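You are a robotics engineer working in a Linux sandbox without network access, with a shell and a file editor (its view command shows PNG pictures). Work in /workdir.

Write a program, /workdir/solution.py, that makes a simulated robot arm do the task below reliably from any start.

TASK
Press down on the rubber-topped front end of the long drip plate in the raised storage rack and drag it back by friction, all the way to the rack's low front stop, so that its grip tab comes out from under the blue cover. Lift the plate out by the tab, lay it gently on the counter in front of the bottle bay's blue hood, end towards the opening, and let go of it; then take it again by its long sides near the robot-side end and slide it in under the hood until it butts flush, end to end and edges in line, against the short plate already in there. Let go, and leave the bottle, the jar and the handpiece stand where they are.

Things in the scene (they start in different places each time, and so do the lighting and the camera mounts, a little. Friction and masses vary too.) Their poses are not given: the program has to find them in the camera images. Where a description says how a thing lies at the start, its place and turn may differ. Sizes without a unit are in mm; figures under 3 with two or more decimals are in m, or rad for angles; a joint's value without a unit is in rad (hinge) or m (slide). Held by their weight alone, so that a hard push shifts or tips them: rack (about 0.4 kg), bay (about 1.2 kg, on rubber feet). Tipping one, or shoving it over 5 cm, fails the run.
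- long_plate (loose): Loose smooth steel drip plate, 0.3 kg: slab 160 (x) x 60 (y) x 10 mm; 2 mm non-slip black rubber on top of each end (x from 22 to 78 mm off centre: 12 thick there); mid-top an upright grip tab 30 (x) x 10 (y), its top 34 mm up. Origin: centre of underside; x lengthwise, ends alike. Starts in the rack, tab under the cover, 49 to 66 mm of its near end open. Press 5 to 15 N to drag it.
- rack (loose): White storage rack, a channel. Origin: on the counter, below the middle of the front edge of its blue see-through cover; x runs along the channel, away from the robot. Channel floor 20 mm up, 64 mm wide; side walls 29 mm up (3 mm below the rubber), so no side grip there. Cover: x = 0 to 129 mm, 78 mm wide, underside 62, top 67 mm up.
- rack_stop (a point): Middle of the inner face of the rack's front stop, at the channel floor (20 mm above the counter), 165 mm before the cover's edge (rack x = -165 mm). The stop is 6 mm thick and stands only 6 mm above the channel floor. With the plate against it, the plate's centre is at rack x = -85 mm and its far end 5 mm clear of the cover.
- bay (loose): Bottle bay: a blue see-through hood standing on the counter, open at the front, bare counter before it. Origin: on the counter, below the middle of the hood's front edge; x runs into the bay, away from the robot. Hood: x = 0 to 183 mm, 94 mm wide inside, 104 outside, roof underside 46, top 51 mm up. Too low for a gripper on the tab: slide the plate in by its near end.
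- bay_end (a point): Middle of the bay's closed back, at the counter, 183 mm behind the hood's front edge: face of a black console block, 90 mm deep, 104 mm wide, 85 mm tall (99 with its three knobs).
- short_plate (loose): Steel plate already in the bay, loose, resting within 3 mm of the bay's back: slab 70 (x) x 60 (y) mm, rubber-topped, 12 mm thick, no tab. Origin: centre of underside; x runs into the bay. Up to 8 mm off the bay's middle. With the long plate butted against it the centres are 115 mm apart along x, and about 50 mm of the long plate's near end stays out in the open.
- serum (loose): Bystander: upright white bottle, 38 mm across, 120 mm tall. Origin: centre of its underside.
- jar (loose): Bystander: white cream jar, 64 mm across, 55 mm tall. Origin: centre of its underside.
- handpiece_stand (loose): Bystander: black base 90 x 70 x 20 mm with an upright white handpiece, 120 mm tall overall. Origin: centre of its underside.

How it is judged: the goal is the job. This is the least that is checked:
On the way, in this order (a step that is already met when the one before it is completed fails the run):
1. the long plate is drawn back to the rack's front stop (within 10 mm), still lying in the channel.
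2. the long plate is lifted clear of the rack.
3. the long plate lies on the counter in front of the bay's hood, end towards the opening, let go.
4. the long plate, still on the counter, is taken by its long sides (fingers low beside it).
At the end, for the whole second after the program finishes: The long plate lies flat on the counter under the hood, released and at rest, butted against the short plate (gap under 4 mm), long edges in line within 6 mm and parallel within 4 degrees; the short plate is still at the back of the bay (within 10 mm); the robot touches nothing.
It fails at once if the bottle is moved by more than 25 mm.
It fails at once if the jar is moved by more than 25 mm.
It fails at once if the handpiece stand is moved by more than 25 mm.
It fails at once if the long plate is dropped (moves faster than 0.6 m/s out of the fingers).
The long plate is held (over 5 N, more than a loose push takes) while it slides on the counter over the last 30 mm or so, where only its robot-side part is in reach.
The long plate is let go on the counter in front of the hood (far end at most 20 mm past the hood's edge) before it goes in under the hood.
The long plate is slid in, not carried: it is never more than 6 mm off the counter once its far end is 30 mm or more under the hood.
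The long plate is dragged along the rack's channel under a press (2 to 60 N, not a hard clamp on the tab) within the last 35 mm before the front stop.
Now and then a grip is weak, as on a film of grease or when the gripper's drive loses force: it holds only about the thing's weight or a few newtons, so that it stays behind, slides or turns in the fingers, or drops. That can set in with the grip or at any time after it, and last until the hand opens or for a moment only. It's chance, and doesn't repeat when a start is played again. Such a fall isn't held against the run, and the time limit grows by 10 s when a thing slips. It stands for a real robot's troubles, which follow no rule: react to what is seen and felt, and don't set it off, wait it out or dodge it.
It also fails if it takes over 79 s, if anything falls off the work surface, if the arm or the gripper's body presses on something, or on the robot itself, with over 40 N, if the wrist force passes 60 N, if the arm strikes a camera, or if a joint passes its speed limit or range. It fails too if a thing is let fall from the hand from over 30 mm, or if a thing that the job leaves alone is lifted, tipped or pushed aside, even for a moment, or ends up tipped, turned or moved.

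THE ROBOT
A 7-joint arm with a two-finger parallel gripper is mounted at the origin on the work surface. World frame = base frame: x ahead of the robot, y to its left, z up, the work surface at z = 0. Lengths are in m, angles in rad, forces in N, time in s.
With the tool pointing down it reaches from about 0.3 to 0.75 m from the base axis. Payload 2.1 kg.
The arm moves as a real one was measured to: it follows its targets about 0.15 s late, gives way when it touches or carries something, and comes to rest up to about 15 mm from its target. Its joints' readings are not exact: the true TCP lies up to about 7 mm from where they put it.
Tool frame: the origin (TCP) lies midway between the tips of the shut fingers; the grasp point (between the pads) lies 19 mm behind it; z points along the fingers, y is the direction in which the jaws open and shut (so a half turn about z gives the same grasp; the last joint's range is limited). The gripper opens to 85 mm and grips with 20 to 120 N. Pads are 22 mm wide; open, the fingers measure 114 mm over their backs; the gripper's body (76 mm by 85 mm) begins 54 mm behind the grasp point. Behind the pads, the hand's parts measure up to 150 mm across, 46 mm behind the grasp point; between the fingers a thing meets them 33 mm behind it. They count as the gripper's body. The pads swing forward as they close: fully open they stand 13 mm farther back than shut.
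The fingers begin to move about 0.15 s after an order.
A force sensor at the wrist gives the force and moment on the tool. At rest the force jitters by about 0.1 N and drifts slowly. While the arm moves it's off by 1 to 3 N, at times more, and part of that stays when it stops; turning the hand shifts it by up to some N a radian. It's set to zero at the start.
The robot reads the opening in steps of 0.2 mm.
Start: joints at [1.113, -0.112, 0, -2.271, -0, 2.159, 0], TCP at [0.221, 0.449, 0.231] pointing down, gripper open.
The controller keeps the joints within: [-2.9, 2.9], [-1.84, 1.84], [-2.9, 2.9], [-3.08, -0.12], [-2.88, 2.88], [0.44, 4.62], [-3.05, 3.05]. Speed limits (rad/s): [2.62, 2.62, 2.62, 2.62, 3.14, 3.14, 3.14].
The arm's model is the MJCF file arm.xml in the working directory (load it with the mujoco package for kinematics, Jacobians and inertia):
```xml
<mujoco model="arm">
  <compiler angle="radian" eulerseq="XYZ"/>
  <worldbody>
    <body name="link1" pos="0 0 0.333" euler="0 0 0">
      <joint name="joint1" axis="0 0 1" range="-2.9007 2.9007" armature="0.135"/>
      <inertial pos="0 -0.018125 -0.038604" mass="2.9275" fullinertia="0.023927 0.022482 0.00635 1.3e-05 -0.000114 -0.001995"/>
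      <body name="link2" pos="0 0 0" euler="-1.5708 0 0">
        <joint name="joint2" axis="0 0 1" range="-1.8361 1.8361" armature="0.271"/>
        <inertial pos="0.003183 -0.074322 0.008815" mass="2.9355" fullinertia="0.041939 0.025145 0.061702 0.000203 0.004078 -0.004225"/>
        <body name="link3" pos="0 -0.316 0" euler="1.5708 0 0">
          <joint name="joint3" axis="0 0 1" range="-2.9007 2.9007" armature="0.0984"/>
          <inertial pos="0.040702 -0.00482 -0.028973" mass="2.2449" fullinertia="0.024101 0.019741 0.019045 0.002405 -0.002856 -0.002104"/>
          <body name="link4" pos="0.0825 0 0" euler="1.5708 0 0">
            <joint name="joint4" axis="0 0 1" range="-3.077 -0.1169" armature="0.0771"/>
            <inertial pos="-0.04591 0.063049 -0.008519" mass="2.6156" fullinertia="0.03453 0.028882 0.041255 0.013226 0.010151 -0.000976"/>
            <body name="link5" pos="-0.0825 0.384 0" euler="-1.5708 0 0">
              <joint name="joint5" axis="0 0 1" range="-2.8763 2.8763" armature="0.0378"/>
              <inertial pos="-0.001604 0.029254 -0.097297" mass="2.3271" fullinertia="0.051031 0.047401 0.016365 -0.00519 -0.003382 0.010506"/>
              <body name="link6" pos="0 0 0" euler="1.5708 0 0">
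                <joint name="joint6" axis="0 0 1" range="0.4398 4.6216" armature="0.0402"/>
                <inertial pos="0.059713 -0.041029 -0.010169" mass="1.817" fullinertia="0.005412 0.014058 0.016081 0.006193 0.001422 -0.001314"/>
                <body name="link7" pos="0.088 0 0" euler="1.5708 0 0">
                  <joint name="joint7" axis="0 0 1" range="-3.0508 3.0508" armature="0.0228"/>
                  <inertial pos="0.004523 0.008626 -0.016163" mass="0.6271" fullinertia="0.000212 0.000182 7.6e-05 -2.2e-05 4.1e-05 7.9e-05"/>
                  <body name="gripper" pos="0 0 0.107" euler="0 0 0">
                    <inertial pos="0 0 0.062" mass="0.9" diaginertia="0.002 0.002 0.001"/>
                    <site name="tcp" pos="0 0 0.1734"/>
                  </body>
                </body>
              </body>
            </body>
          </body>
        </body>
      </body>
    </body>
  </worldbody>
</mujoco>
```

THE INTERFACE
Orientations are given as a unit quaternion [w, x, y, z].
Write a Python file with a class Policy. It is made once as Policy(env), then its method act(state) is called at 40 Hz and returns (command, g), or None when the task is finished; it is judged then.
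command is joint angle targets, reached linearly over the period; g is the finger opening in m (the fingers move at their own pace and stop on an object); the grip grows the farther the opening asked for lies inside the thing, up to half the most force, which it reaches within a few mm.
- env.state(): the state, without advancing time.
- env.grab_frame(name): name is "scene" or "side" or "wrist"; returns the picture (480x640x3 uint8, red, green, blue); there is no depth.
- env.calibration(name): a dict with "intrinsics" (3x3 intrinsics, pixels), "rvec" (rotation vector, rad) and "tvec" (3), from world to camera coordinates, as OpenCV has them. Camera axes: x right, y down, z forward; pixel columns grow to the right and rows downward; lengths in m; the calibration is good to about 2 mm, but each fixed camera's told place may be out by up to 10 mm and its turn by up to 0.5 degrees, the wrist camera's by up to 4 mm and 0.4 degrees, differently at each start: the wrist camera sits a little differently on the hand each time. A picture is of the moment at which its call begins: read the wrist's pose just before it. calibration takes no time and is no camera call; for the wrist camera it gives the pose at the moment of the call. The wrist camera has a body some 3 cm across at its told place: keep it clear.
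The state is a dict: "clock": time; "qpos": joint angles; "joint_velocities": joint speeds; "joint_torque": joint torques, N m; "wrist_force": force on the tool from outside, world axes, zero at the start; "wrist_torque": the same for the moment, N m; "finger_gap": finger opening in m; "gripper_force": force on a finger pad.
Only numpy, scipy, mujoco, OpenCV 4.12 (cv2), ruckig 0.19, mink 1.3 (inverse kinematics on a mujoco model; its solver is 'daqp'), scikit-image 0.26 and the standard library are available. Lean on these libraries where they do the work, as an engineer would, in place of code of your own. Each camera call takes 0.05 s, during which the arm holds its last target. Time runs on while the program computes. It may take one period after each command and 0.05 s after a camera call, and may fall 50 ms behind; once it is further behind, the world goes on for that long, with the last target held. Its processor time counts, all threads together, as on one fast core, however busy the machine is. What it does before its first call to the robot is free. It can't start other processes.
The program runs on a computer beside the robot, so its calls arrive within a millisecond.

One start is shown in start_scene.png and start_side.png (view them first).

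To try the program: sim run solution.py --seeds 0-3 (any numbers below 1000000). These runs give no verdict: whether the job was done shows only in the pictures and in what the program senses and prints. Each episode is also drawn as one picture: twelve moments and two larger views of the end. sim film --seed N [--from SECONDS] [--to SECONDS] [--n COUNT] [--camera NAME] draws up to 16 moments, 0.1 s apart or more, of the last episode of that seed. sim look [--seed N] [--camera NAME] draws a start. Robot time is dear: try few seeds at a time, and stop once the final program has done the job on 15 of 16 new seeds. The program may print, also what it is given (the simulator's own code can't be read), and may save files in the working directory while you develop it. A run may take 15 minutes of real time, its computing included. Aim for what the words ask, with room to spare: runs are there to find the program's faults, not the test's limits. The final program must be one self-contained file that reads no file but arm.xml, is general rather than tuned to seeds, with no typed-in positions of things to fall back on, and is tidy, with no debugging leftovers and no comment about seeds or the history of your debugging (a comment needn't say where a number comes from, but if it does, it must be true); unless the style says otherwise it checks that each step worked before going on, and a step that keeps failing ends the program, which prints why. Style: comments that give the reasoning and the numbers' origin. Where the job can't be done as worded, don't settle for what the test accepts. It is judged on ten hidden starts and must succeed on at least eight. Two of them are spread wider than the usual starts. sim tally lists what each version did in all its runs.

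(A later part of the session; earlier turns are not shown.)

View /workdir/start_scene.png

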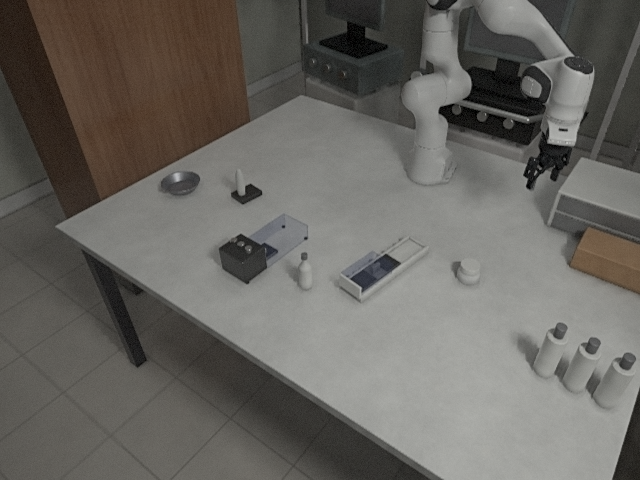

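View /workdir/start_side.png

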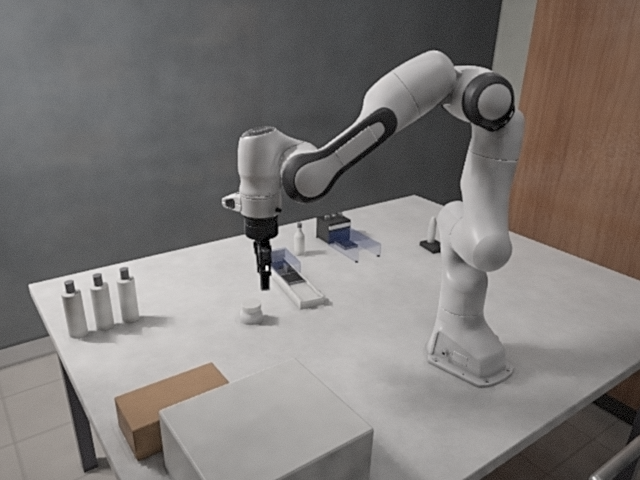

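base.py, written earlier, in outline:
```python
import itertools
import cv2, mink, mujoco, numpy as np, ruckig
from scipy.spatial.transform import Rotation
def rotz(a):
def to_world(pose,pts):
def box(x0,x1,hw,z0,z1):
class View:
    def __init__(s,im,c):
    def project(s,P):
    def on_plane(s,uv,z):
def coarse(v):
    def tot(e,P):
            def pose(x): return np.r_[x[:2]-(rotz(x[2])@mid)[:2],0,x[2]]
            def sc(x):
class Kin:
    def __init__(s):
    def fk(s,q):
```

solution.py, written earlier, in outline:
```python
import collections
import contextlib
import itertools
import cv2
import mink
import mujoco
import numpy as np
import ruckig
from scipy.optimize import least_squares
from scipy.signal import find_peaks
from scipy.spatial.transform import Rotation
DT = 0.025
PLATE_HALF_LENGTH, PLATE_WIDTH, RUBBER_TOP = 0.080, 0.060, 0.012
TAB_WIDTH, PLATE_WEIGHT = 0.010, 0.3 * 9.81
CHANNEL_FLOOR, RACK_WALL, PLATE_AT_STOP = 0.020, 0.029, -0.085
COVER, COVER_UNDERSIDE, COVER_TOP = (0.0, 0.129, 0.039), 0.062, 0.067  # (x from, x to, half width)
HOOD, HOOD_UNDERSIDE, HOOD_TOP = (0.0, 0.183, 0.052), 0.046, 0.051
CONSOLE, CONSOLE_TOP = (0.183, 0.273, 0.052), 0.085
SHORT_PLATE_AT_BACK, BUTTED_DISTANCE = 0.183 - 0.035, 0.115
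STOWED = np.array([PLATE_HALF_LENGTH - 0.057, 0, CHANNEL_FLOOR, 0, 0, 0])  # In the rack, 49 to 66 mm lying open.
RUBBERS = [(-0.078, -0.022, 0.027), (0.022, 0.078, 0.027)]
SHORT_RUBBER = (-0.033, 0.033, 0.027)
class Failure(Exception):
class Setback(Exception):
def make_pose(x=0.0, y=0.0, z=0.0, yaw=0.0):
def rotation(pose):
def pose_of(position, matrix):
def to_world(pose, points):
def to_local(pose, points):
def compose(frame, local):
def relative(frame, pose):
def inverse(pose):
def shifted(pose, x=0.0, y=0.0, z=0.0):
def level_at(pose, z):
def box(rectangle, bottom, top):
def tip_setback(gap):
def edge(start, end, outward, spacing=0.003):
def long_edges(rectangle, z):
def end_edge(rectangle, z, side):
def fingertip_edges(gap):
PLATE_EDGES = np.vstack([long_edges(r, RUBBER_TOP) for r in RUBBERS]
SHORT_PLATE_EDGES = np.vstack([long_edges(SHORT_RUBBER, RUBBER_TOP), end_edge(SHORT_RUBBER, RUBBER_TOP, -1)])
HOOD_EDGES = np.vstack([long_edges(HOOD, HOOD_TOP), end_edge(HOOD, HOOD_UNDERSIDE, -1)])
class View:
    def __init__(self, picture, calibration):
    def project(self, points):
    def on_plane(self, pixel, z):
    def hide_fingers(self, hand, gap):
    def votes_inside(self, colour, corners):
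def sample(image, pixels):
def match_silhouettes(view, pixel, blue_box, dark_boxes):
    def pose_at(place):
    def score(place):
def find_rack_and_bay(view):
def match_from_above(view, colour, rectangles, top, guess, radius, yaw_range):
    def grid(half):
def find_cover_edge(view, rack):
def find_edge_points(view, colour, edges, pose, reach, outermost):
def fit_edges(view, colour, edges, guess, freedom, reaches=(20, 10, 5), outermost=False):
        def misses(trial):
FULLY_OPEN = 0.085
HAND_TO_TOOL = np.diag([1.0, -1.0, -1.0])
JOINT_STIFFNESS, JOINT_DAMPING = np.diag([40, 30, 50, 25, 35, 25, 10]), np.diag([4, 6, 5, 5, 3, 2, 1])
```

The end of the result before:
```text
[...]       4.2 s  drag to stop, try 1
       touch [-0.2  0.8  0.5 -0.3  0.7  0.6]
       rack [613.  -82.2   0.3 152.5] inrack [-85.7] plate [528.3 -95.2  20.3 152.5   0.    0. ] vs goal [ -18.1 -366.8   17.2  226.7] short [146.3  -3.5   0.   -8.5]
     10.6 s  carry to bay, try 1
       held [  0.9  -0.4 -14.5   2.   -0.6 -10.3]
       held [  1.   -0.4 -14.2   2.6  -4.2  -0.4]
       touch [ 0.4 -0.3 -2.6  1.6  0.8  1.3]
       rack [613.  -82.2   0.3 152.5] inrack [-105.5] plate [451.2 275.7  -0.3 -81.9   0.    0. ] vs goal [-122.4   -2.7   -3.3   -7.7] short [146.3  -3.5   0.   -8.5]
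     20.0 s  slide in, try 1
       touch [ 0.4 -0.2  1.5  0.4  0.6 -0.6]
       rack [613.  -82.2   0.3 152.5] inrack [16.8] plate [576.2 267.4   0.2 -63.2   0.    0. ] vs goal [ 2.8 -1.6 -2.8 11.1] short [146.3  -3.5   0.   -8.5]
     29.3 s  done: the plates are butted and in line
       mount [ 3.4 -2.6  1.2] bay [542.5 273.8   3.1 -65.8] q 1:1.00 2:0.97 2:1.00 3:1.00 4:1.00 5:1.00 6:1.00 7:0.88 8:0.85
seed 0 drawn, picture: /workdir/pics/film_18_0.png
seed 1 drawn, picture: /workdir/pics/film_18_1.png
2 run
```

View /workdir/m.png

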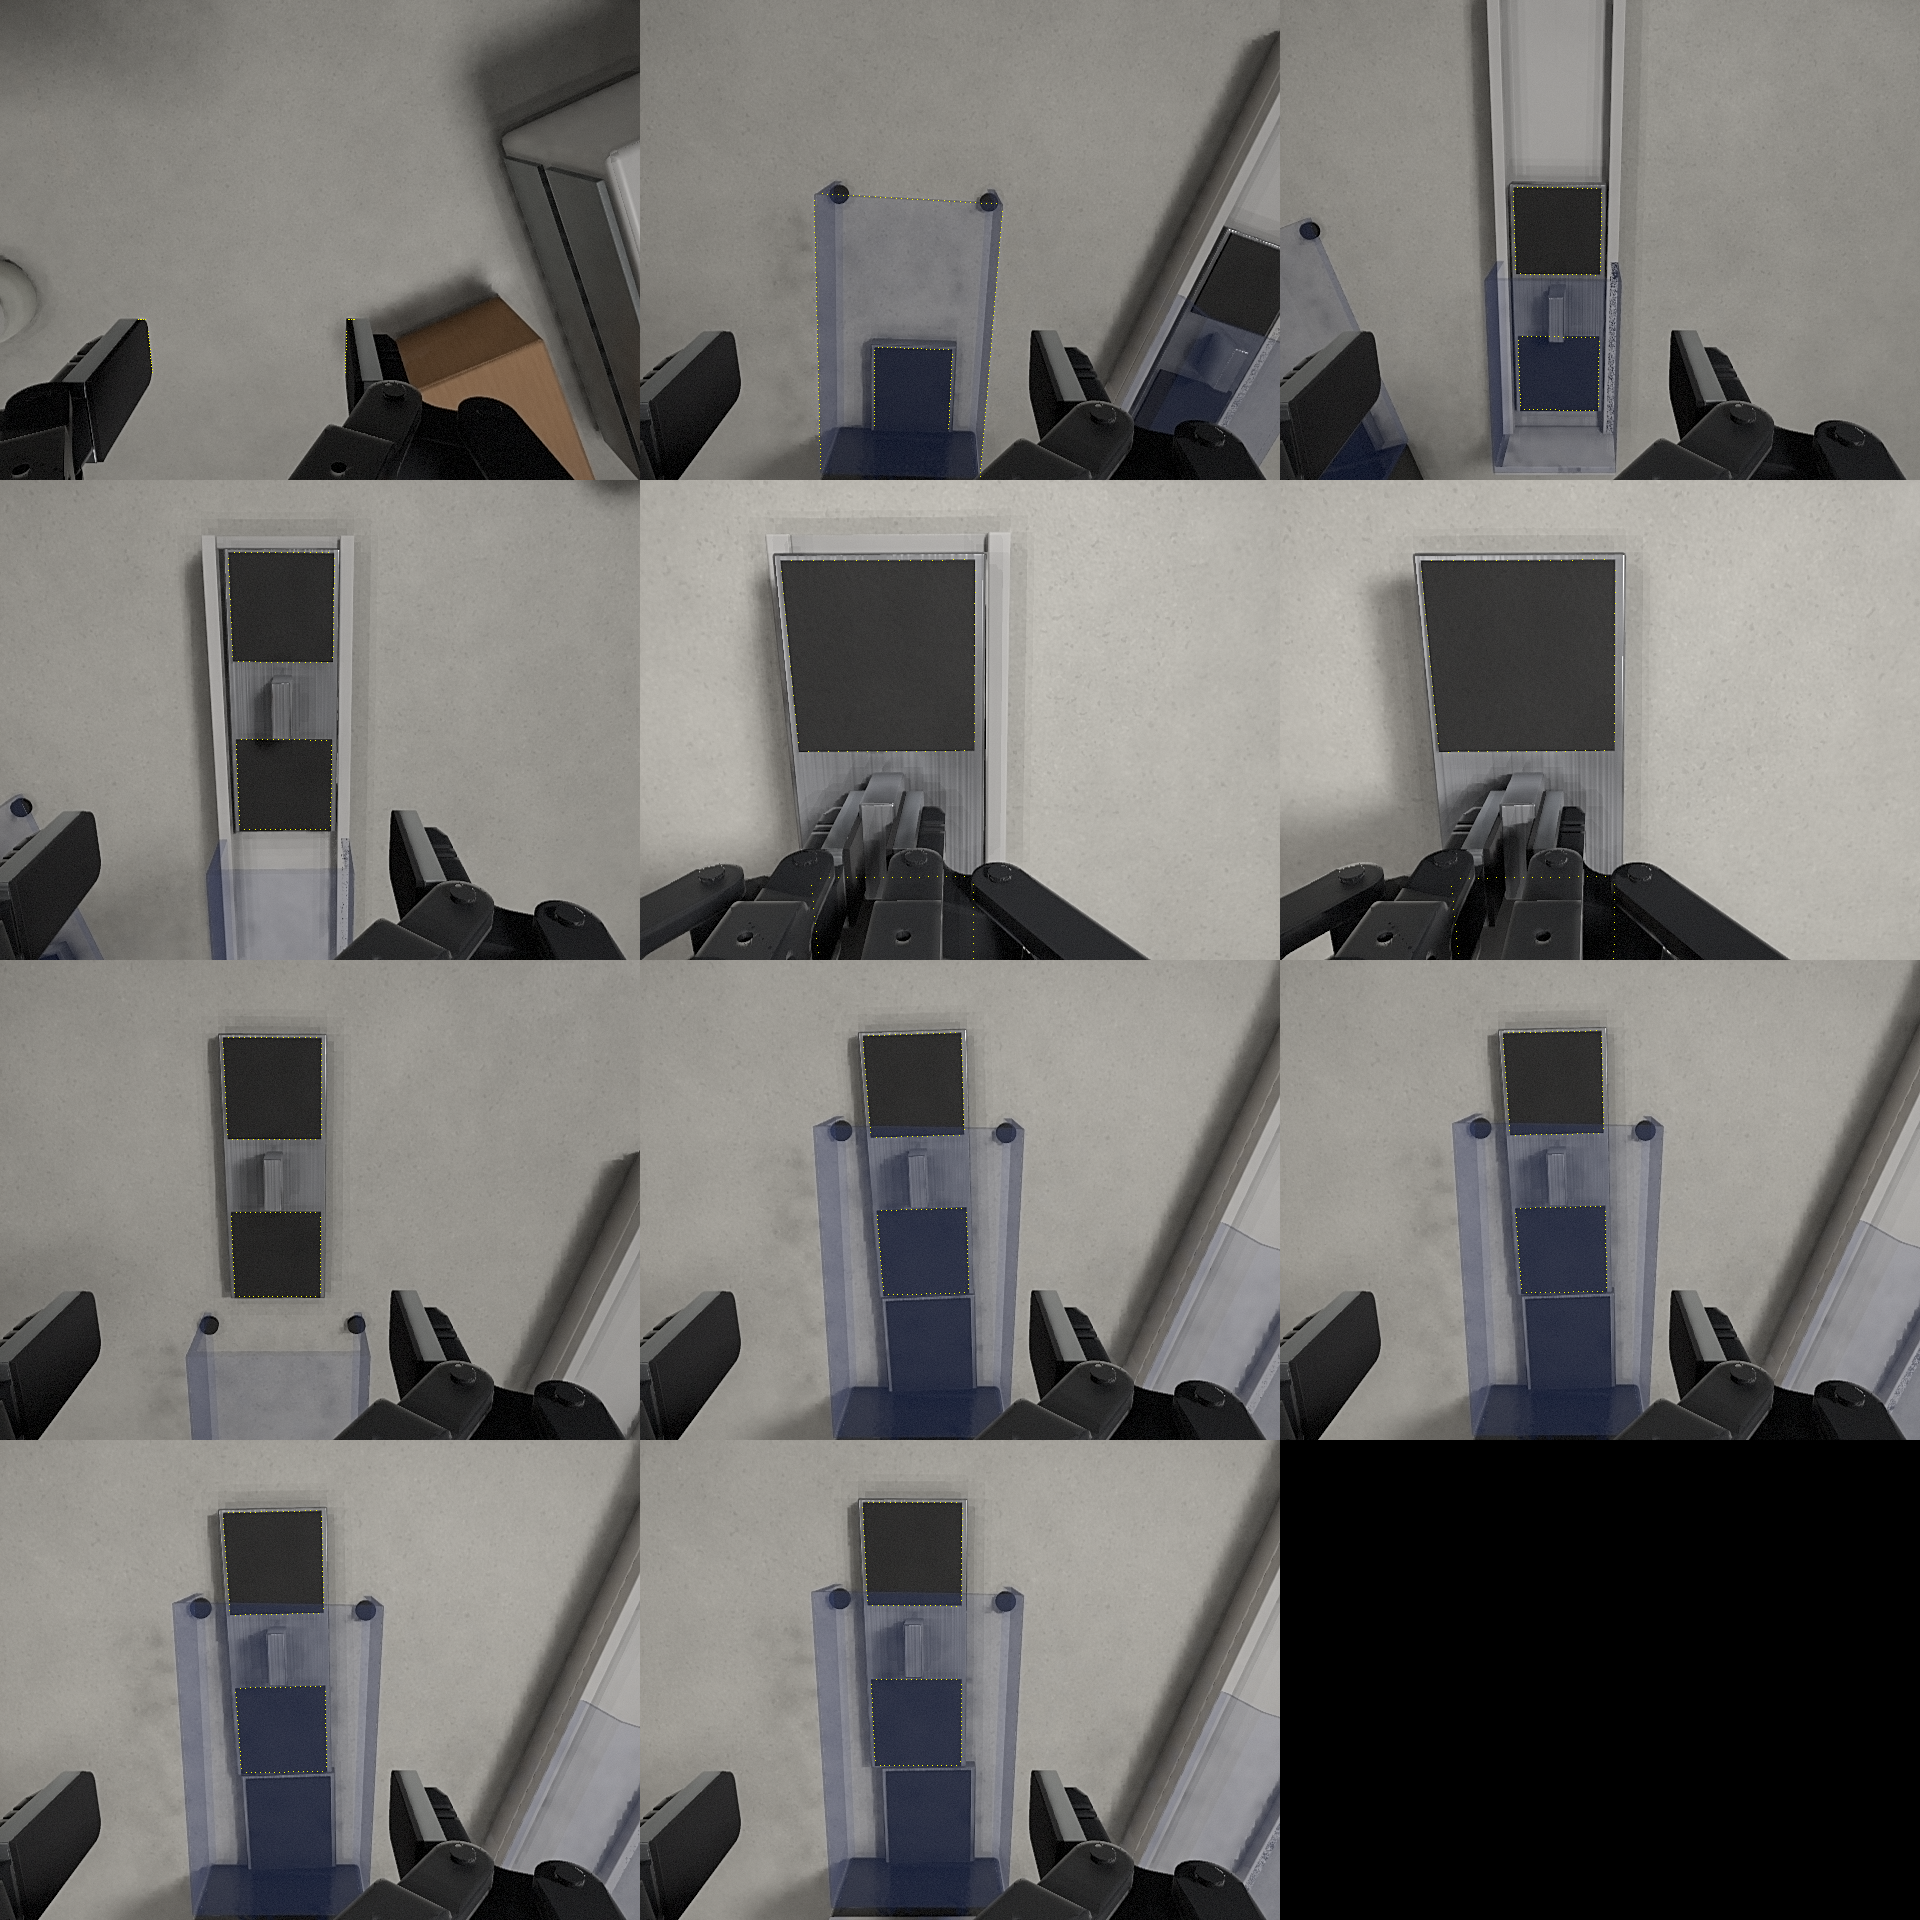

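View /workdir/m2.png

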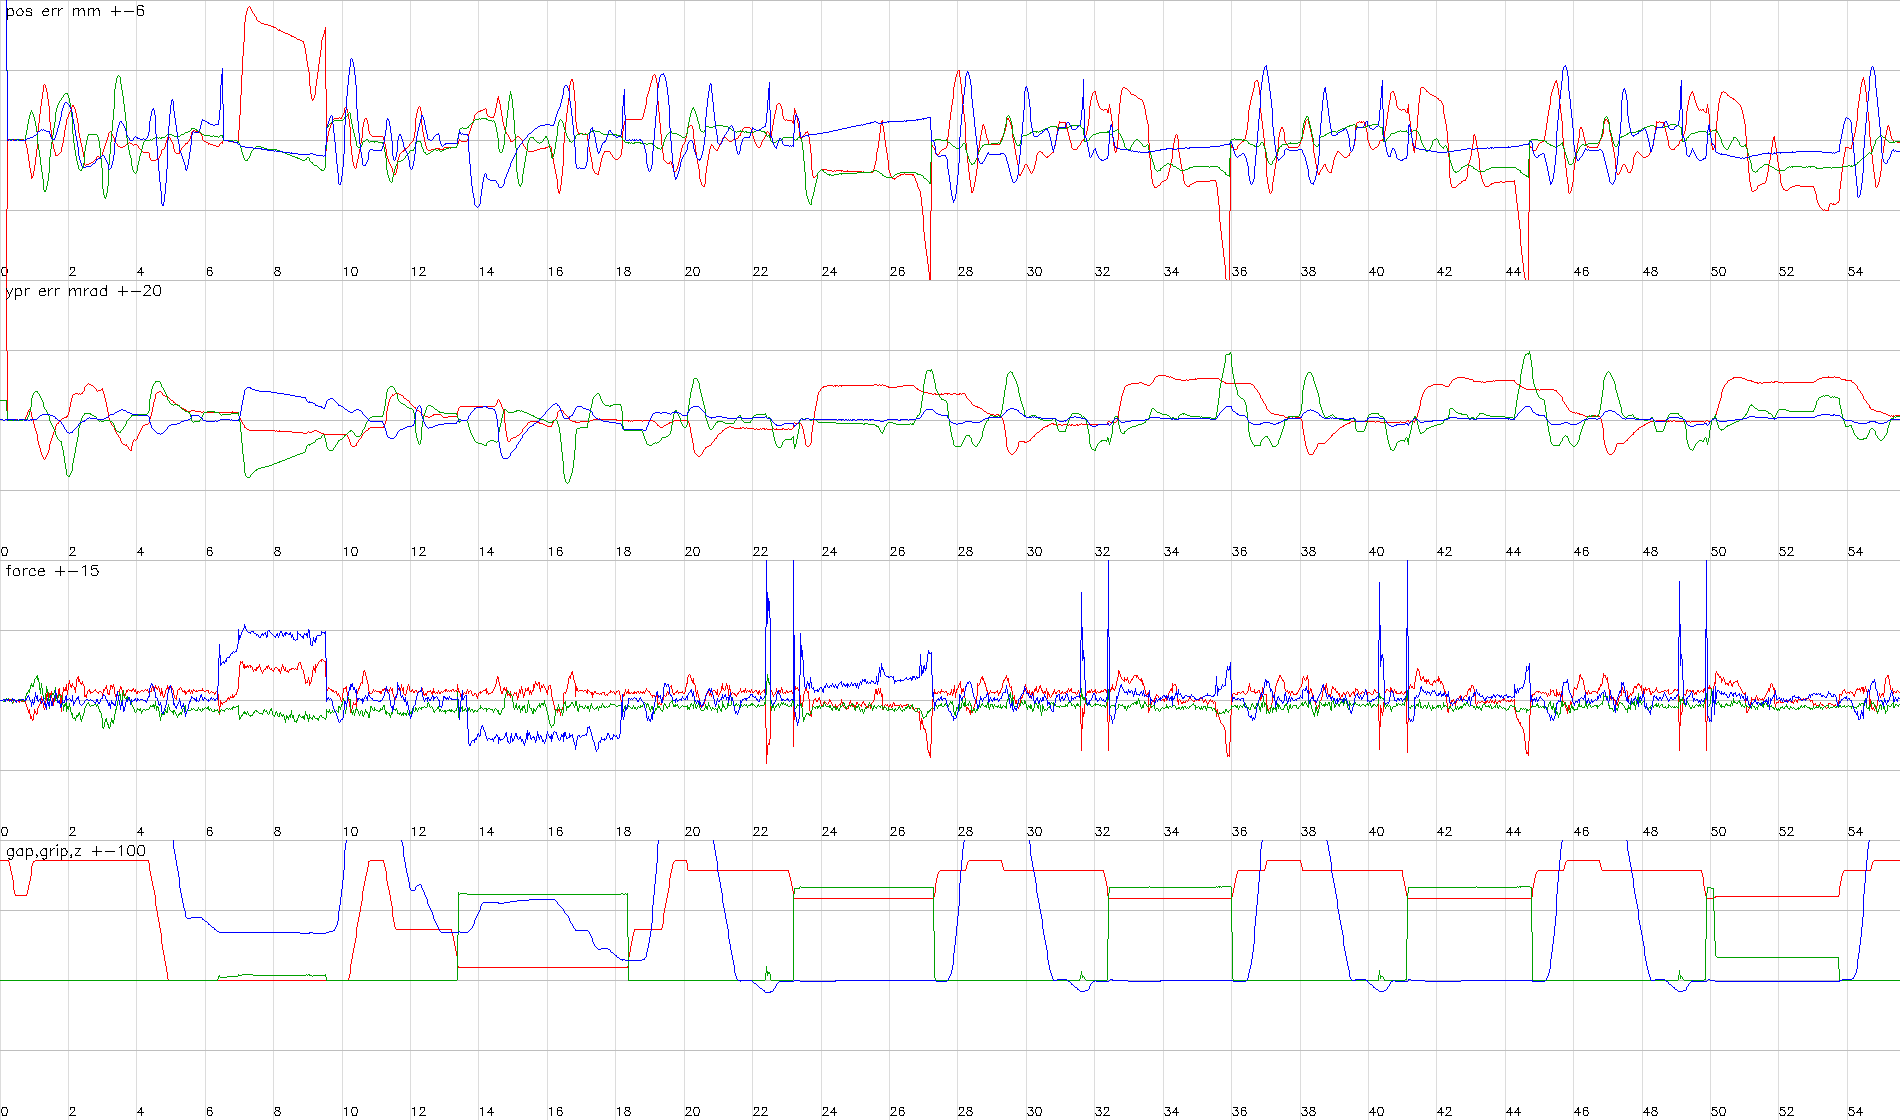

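```bash
cd /workdir; cat > v6.py <<'E'
from solution import *
import pickle,sys
np.set_printoptions(precision=1,suppress=True,linewidth=250)
for id in sys.argv[1:]:
  log,FR,_=pickle.load(open('d/r%s.pkl'%id,'rb'))
  B=FR[3][4]['bay'];S=FR[3][4]['short']
  for i,(pic,c,st,h,m) in enumerate(FR):
    if i<2 or h[2]<.1 or abs(relative(B,h)[1])>.05: continue
    v=View(pic,c); v.eye-=rotation(h)@m['mount']; v.hide_fingers(h,.085)
    b,q=fit_edges(v,'blue',HOOD_EDGES,B,FLAT_FREEDOM,outermost=True)
    s,q2=fit_edges(v,'dark',SHORT_PLATE_EDGES,S,[.01,.01,.02,.1,0,0])
    print(i,'hand',relative(B,h)*1e3,'bay',relative(B,b)[:4]*1e3,'%.2f'%q,'short',relative(B,s)[:4]*1e3,'%.2f'%q2,end=' ')
    if i>2:
        p,q3=fit_edges(v,'dark',PLATE_EDGES,m['plate'],FLAT_FREEDOM);p6,_=fit_edges(v,'dark',PLATE_EDGES,p,FULL_FREEDOM,(5,4)); s,_=fit_edges(v,'dark',SHORT_PLATE_EDGES,level_at(S,p[2]),[.01,.01,0,.1,0,0]); print('plate',relative(B,p)[:4]*1e3,p6[4:]*1e3,relative(s,p)[:4]*1e3,end='')
    print()
  for l in log[::10]:
    if 22<l['clock']<29: print('%.1f'%l['clock'],relative(B,l['pose'])*1e3,l['wrist_force'],l['wrist_torque']*1e3,'%.1f'%(l['finger_gap']*1e3))
E
python v6.py 14981 27055
```

```text
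2 hand [ 21.3   7.6 176.4  59.9   0.7   0.3] bay [-0.   0.   0.  -0.1] 0.98 short [145.1   2.6  -1.6  13.6] 1.00 
7 hand [-85.8  -0.  151.1  13.4   0.5   0.9] bay [-0.5 -0.7  0.3 14. ] 0.91 short [144.3   2.8   0.   13.4] 0.00 plate [-94.6  -4.8  -2.5   7.4] [-30.4 -22.6] [-238.9   -4.3    0.    -6. ]
8 hand [ 42.5   0.2 151.8  17.9   0.6   0.4] bay [-0.2  1.2 -0.2  0.4] 0.98 short [146.4   4.2  -1.6  48.5] 1.00 plate [31.9 -2.  -2.3 47.7] [-46. -19.] [-114.9   -0.6    0.    -0.8]
9 hand [ 43.9   0.7 152.   19.1   0.5   0.2] bay [-0.2  1.2 -0.2  0.3] 0.98 short [146.5   4.3  -1.6  41.5] 1.00 plate [32.2 -2.2 -2.3 39.9] [-48.7 -27.2] [-114.9   -1.7    0.    -1.5]
10 hand [ 43.9   0.5 152.   18.3   0.6   0.2] bay [-0.2  1.2 -0.1  0.2] 0.98 short [146.5   4.4  -1.4  39.9] 1.00 plate [32.2 -2.3 -2.3 38.9] [-47.4 -22.6] [-114.9   -2.     0.    -1. ]
11 hand [ 49.4   0.9 151.9  20.1   0.4   0.1] bay [-0.2  1.3 -0.2 -0.1] 0.99 short [147.1   4.4  -1.4  18. ] 1.00 plate [32.8 -3.7 -2.1 15.1] [-46.  -9.] [-114.7   -6.     0.    -2.7]
22.2 [-159.8   -4.8   -7.9    6.1    0.8    0.4] [ 1.  -0.7 -0.2] [ 13.7 -27.8  -3.3] 78.0
22.5 [-159.2   -5.1  -11.3    6.1    0.3    0.2] [-4.7  2.1 10.9] [ 237.2 1405.8 -217. ] 78.0
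22.7 [-158.    -5.4   -5.7    6.    -3.7   -0.7] [ 1.3 -0.7  0.3] [  5.8 -45.1  -4.4] 78.0
23.0 [-158.7   -5.2   -4.     6.1   -2.8   -0.5] [ 0.7 -0.3 -0. ] [ 32.3 -41.3 -11.4] 78.0
23.2 [-158.7   -5.2   -3.8    6.8   -2.6   -0.5] [-5.   1.9 27.1] [ 703.7 1449.3   72.8] 58.3
23.5 [-159.5   -5.    -3.6    7.1    0.2    0.1] [-0.6 -1.4  5.4] [-163.   334.   -19.6] 58.0
23.7 [-158.5   -3.7   -3.5   10.2   -0.1    0.1] [-1.7 -1.5  1.6] [-188.7  350.   -31.8] 58.0
24.0 [-144.3   -2.2   -3.4   17.3   -0.3    0. ] [ 0.3 -0.6  1.1] [-122.3  208.8  -21.6] 58.0
24.2 [-129.3   -2.2   -3.4   18.2   -0.3    0. ] [-0.3 -0.7  1.4] [-143.7  212.   -29.3] 58.0
24.5 [-114.3   -2.    -3.3   18.2   -0.4    0. ] [-0.8 -1.   1.4] [-151.5  230.1  -28.4] 58.0
24.7 [-99.2  -1.9  -3.2  18.2  -0.5   0. ] [-0.8 -0.9  1.5] [-157.3  233.9  -31.7] 58.0
25.0 [-84.2  -1.7  -3.1  18.2  -0.5   0. ] [-0.6 -0.5  1.6] [-166.8  233.8  -33.8] 58.0
25.2 [-69.2  -1.6  -3.1  18.3  -0.5   0. ] [-0.3 -1.   2.2] [-169.8  243.5  -31.3] 58.0
25.5 [-54.2  -1.4  -3.   18.3  -0.6  -0. ] [-0.9 -0.6  1.7] [-175.9  250.4  -39.1] 58.0
25.7 [-46.1  -1.5  -3.   18.4  -1.2  -0.1] [ 0.7 -0.7  3.5] [-203.2 -102.5  -33.4] 58.0
26.0 [-45.5  -1.4  -2.9  18.1  -0.4   0. ] [-0.7 -1.1  2.4] [-217.   273.7  -44.8] 58.0
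26.2 [-42.4  -1.2  -2.9  18.1  -0.6   0. ] [-0.6 -1.1  2. ] [-211.8  270.3  -42.9] 58.0
26.5 [-38.5  -1.1  -2.9  18.3  -0.6   0. ] [-0.6 -0.8  2.3] [-196.   269.   -41.1] 58.0
26.7 [-34.8  -1.   -2.9  18.4  -0.6   0. ] [-1.  -0.9  2.6] [-229.5  401.8  -57.2] 58.0
27.0 [-32.5  -1.   -2.8  17.5   3.2   0.7] [-2.4 -1.8  2.8] [-475.4  694.4  -42.2] 58.0
27.2 [-32.3  -1.   -2.7  17.2   7.    1.5] [-6.1 -1.2  4.9] [-347.7 1664.8  -17.6] 58.0
27.5 [-32.9  -0.9  -3.5  17.1   3.5   0.8] [ 0.8 -0.6 -0. ] [ 27.1 -39.1 -14.1] 77.8
27.7 [-32.4  -1.   -2.9  17.1   1.8   0.5] [ 0.5 -0.5 -0.5] [ 23.5 -14.4  -8.1] 78.0
28.0 [-29.6  -1.5  31.7  17.1  -3.8  -0.6] [ 1.1 -0.8 -1.9] [ 18.2 -33.1 -13.4] 78.0
28.2 [-31.7  -1.1 109.1  17.2  -2.6  -0.3] [-0.1  0.2  1.5] [  6.7  -6.6 -10.6] 78.0
28.5 [-10.7  -1.  143.3  17.1  -3.4  -0.3] [-1.  -1.2  0.5] [  1.   46.1 -11.9] 85.0
28.7 [ 36.4  -1.  148.2  17.8  -2.3  -0.1] [ 2.5 -0.3 -0. ] [  14.6 -186.5   -9.2] 85.0
29.0 [ 42.4   0.1 151.8  18.    0.6   0.4] [ 1.  -0.5  0.3] [  9.7 -59.8  -1.7] 85.0
2 hand [ 43.9  10.6 176.3  28.9   3.4  -1.7] bay [-0.  0.  0.  0.] 0.97 short [147.1  -3.7  -1.7  -8.6] 1.00 
7 hand [-85.9  -1.3 150.5 -11.9   0.8  -0.5] bay [-0.4 -1.1  0.  10.9] 0.92 short [146.3  -3.5   0.   -8.5] 0.00 plate [-91.2  -4.1  -3.1 -16.1] [-45.4  -0.6] [-237.4   -2.7    0.    -7.6]
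8 hand [ 45.1  -2.2 151.4 -12.6   0.4  -0.2] bay [ 0.1  0.7 -0.7 -0. ] 0.97 short [148.7  -2.8  -1.8   3.7] 1.00 plate [34.1 -4.1 -2.5  2.6] [-43.6  -8.2] [-114.9   -0.9    0.    -1. ]
22.2 [-156.    -3.5   -5.5  -15.7    0.5   -0.5] [-0.7  0.1  0.1] [ 56.6 -18.4   2.3] 78.0
22.5 [-155.9   -3.4  -10.4  -15.7    0.6   -0.6] [-0.6 -0.1  0.2] [ 61.7 -17.9  -1.8] 78.0
22.7 [-155.5   -3.   -11.6  -16.7   -0.3    0.2] [-1.   0.1 -0.4] [57.9 -1.5 -0.8] 78.0
23.0 [-154.7   -2.4   -4.4  -16.7   -3.2    2.6] [-0.9  0.3  0.7] [ 51.7 -20.6  -1. ] 78.0
23.2 [-155.3   -2.9   -4.8  -16.7   -2.2    1.8] [-0.9  0.3  0.1] [ 45.3 -16.3  -4.2] 78.0
23.5 [-155.2   -2.7   -3.6  -16.6   -1.9    1.6] [-0.7  0.3 -1.7] [111.7 -32.    9.7] 58.0
23.7 [-155.8   -1.6   -4.3  -13.9   -0.9    0.7] [-0.4  0.  -0.2] [ 77.  -87.2 -30.1] 58.0
24.0 [-148.9   -0.1   -4.3  -12.6   -1.6    1.3] [-1.3  0.4  0.5] [143.9 108.4   7.1] 58.0
24.2 [-133.3   -0.1   -4.3  -12.3   -2.     1.5] [-1.6 -0.1  1.1] [147.  119.2   4. ] 58.0
24.5 [-118.4   -0.2   -4.2  -12.7   -1.8    1.3] [-1.5 -0.1  1.1] [ 91.5 122.1   1.7] 58.0
24.7 [-103.4   -0.3   -4.2  -12.9   -1.5    1.1] [-1.6  0.5  0.9] [ 48.8 123.5  -0.8] 58.0
25.0 [-88.4  -0.4  -4.1 -13.1  -1.3   0.9] [-1.3  0.1  0.9] [ -6.2 128.7  -9.8] 58.0
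25.2 [-73.5  -0.5  -4.  -13.5  -1.1   0.7] [-1.6  0.   1.6] [-39.8 128.7 -16. ] 58.0
25.5 [-58.5  -0.6  -4.  -13.8  -1.1   0.6] [-1.7 -0.1  1.3] [-56.  135.7 -17.8] 58.0
25.7 [-44.8  -0.5  -3.9 -13.9  -1.2   0.7] [-0.   0.1  1.7] [-64.3  15.2 -18.5] 58.0
26.0 [-44.4  -0.6  -3.9 -13.6  -1.1   0.6] [-1.6  0.1  2. ] [-69.4 165.2 -12.3] 58.0
26.2 [-42.3  -0.7  -3.9 -13.8  -1.    0.6] [-1.3  0.4  1.4] [-39.5 151.8 -14.6] 58.0
26.5 [-38.2  -0.9  -3.9 -14.   -1.2   0.7] [-1.6  0.1  1.7] [-51.4 146.9 -23.8] 58.0
26.7 [-34.5  -1.   -3.9 -14.1  -1.1   0.6] [-2.  -0.   1.9] [-57.  152.4 -23.1] 58.0
27.0 [-31.   -1.   -3.8 -14.1  -0.6   0.3] [-2.2  0.1  1.9] [-57.5 269.5 -10.9] 58.0
27.2 [-29.8  -1.2  -3.9 -13.4   3.6  -2.4] [-4.6 -0.   2.5] [224.3 867.7 -23.7] 58.0
27.5 [-29.6  -1.5  -3.9 -12.1   5.1  -3.3] [-1.9 -0.1  0.5] [ 66.5  72.4 -10. ] 58.0
27.7 [-29.8  -1.6  -4.5 -12.1   2.5  -1.6] [-0.7 -0.   0.1] [ 37.6 -35.3  -6.9] 78.0
28.0 [-28.9  -1.   -2.  -12.1  -0.5   0.3] [-0.9  0.1 -0.8] [ 51.8 -30.5   1. ] 78.0
28.2 [-27.1   0.1  45.6 -12.1  -3.4   2.1] [-0.9  0.7 -0.7] [ 64.5 -22.7  -2.6] 78.0
28.5 [-29.1  -1.4 120.6 -12.   -2.    1.3] [-1.5 -0.   2. ] [35.2 59.3 -7.7] 80.3
28.7 [  1.9  -1.5 143.5 -11.6  -3.3   2. ] [-1.8 -0.4  0.3] [ 41.3  17.6 -10.3] 85.0
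29.0 [ 43.3  -1.6 149.1 -12.1  -1.4   0.8] [ 0.8 -0.3  0.2] [  39.3 -162.2    2. ] 85.0
```

```bash
cd /workdir; cat > v7.py <<'E'
from solution import *
from base import Kin,DOWN
import pickle,sys
np.set_printoptions(precision=1,suppress=True,linewidth=250)
k=Kin()
for id,p1 in (('14981','6384'),('27055','6210')):
  log,FR,_=pickle.load(open('d/r%s.pkl'%id,'rb'))
  B=FR[3][4]['bay'];S=FR[3][4]['short']; mount=FR[3][4]['mount']; obs=[]; X0=[]
  def mk(pic,c,h):
    v=View(pic,c); v.eye-=rotation(h)@mount; v.hide_fingers(h,.085); return v
  def add(v,h,col,E,g,key):
    p,q=fit_edges(v,col,E,g,FLAT_FREEDOM,outermost=col=='blue')
    if q>.7: obs.append((v,h,*find_edge_points(v,col,E,p,4,col=='blue')[:3],key)); X0.append((key,p))
  for i,(pic,c,st) in enumerate(pickle.load(open('d/p1_%s.pkl'%p1,'rb'))[1][:5]):
    p,R=k.fk(st['qpos']); h=pose_of(p,R@DOWN); v=mk(pic,c,h)
    if i<3: add(v,h,'blue',HOOD_EDGES,B,0); add(v,h,'dark',SHORT_PLATE_EDGES,S,1)
    else: add(v,h,'dark',PLATE_EDGES,make_pose(.6877,.1475,.0225,-.218) if id=='14981' else make_pose(.628,-.081,.021,.151),2)
  for i,key in ((7,3),(8,4)):
    pic,c,st,h,m=FR[i]; v=mk(pic,c,h); add(v,h,'blue',HOOD_EDGES,B,0); add(v,h,'dark',PLATE_EDGES,m['plate'],key)
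  P0=dict(X0)
  for name,use in (('none',[]),('tilt',[0,1]),('tilt+k1',[0,1,2]),('tilt+k1+f',[0,1,2,3]),('all',[0,1,2,3,4,5])):
    def r(x):
        e=np.zeros(6); e[use]=x[16:]; out=[]
        for v,h,P,U,N,key in obs:
            d=x[3*key:3*key+3]; p=level_at(P0[key],x[15]+.02*(key==2))+make_pose(d[0],d[1],0,d[2])
            W=to_world(h,to_local(h,to_world(p,P))@Rotation.from_rotvec([e[0],e[1],0]).as_matrix())
            c=v.intrinsics[:2,2]; n=(v.project(W)-c)/490; uv=c+490*(e[4:6]+n*(1+e[3]+e[2]*(n**2).sum(1,keepdims=True)))
            out.append(((uv-U)*N).sum(1))
        return np.concatenate(out)
    s=least_squares(r,np.zeros(16+len(use)),loss='cauchy',f_scale=.7,x_scale='jac'); print(id,name,round(s.cost),s.x[15:]*1e3,np.median(abs(s.fun)).round(2))
E
python v7.py
```

```text
14981 none 323 [1.7] 0.62
14981 tilt 126 [ 1.2 34.3  7.6] 0.35
14981 tilt+k1 125 [ 0.8 34.6  8.2 13. ] 0.36
14981 tilt+k1+f 125 [ 1.8 35.1  9.  12.  -4. ] 0.36
14981 all 88 [  5.2  -3.8  20.9 -10.8  -9.3 -38.6 -16.4] 0.22
27055 none 320 [1.2] 0.57
27055 tilt 149 [ 1.2 26.3 13.6] 0.37
27055 tilt+k1 149 [  1.5  25.9  13.8 -10.8] 0.37
27055 tilt+k1+f 147 [ 3.2 27.3 14.3 -8.9 -7.1] 0.36
27055 all 117 [  5.8  -3.5  29.8 -17.7  -9.  -31.  -21.3] 0.29
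```

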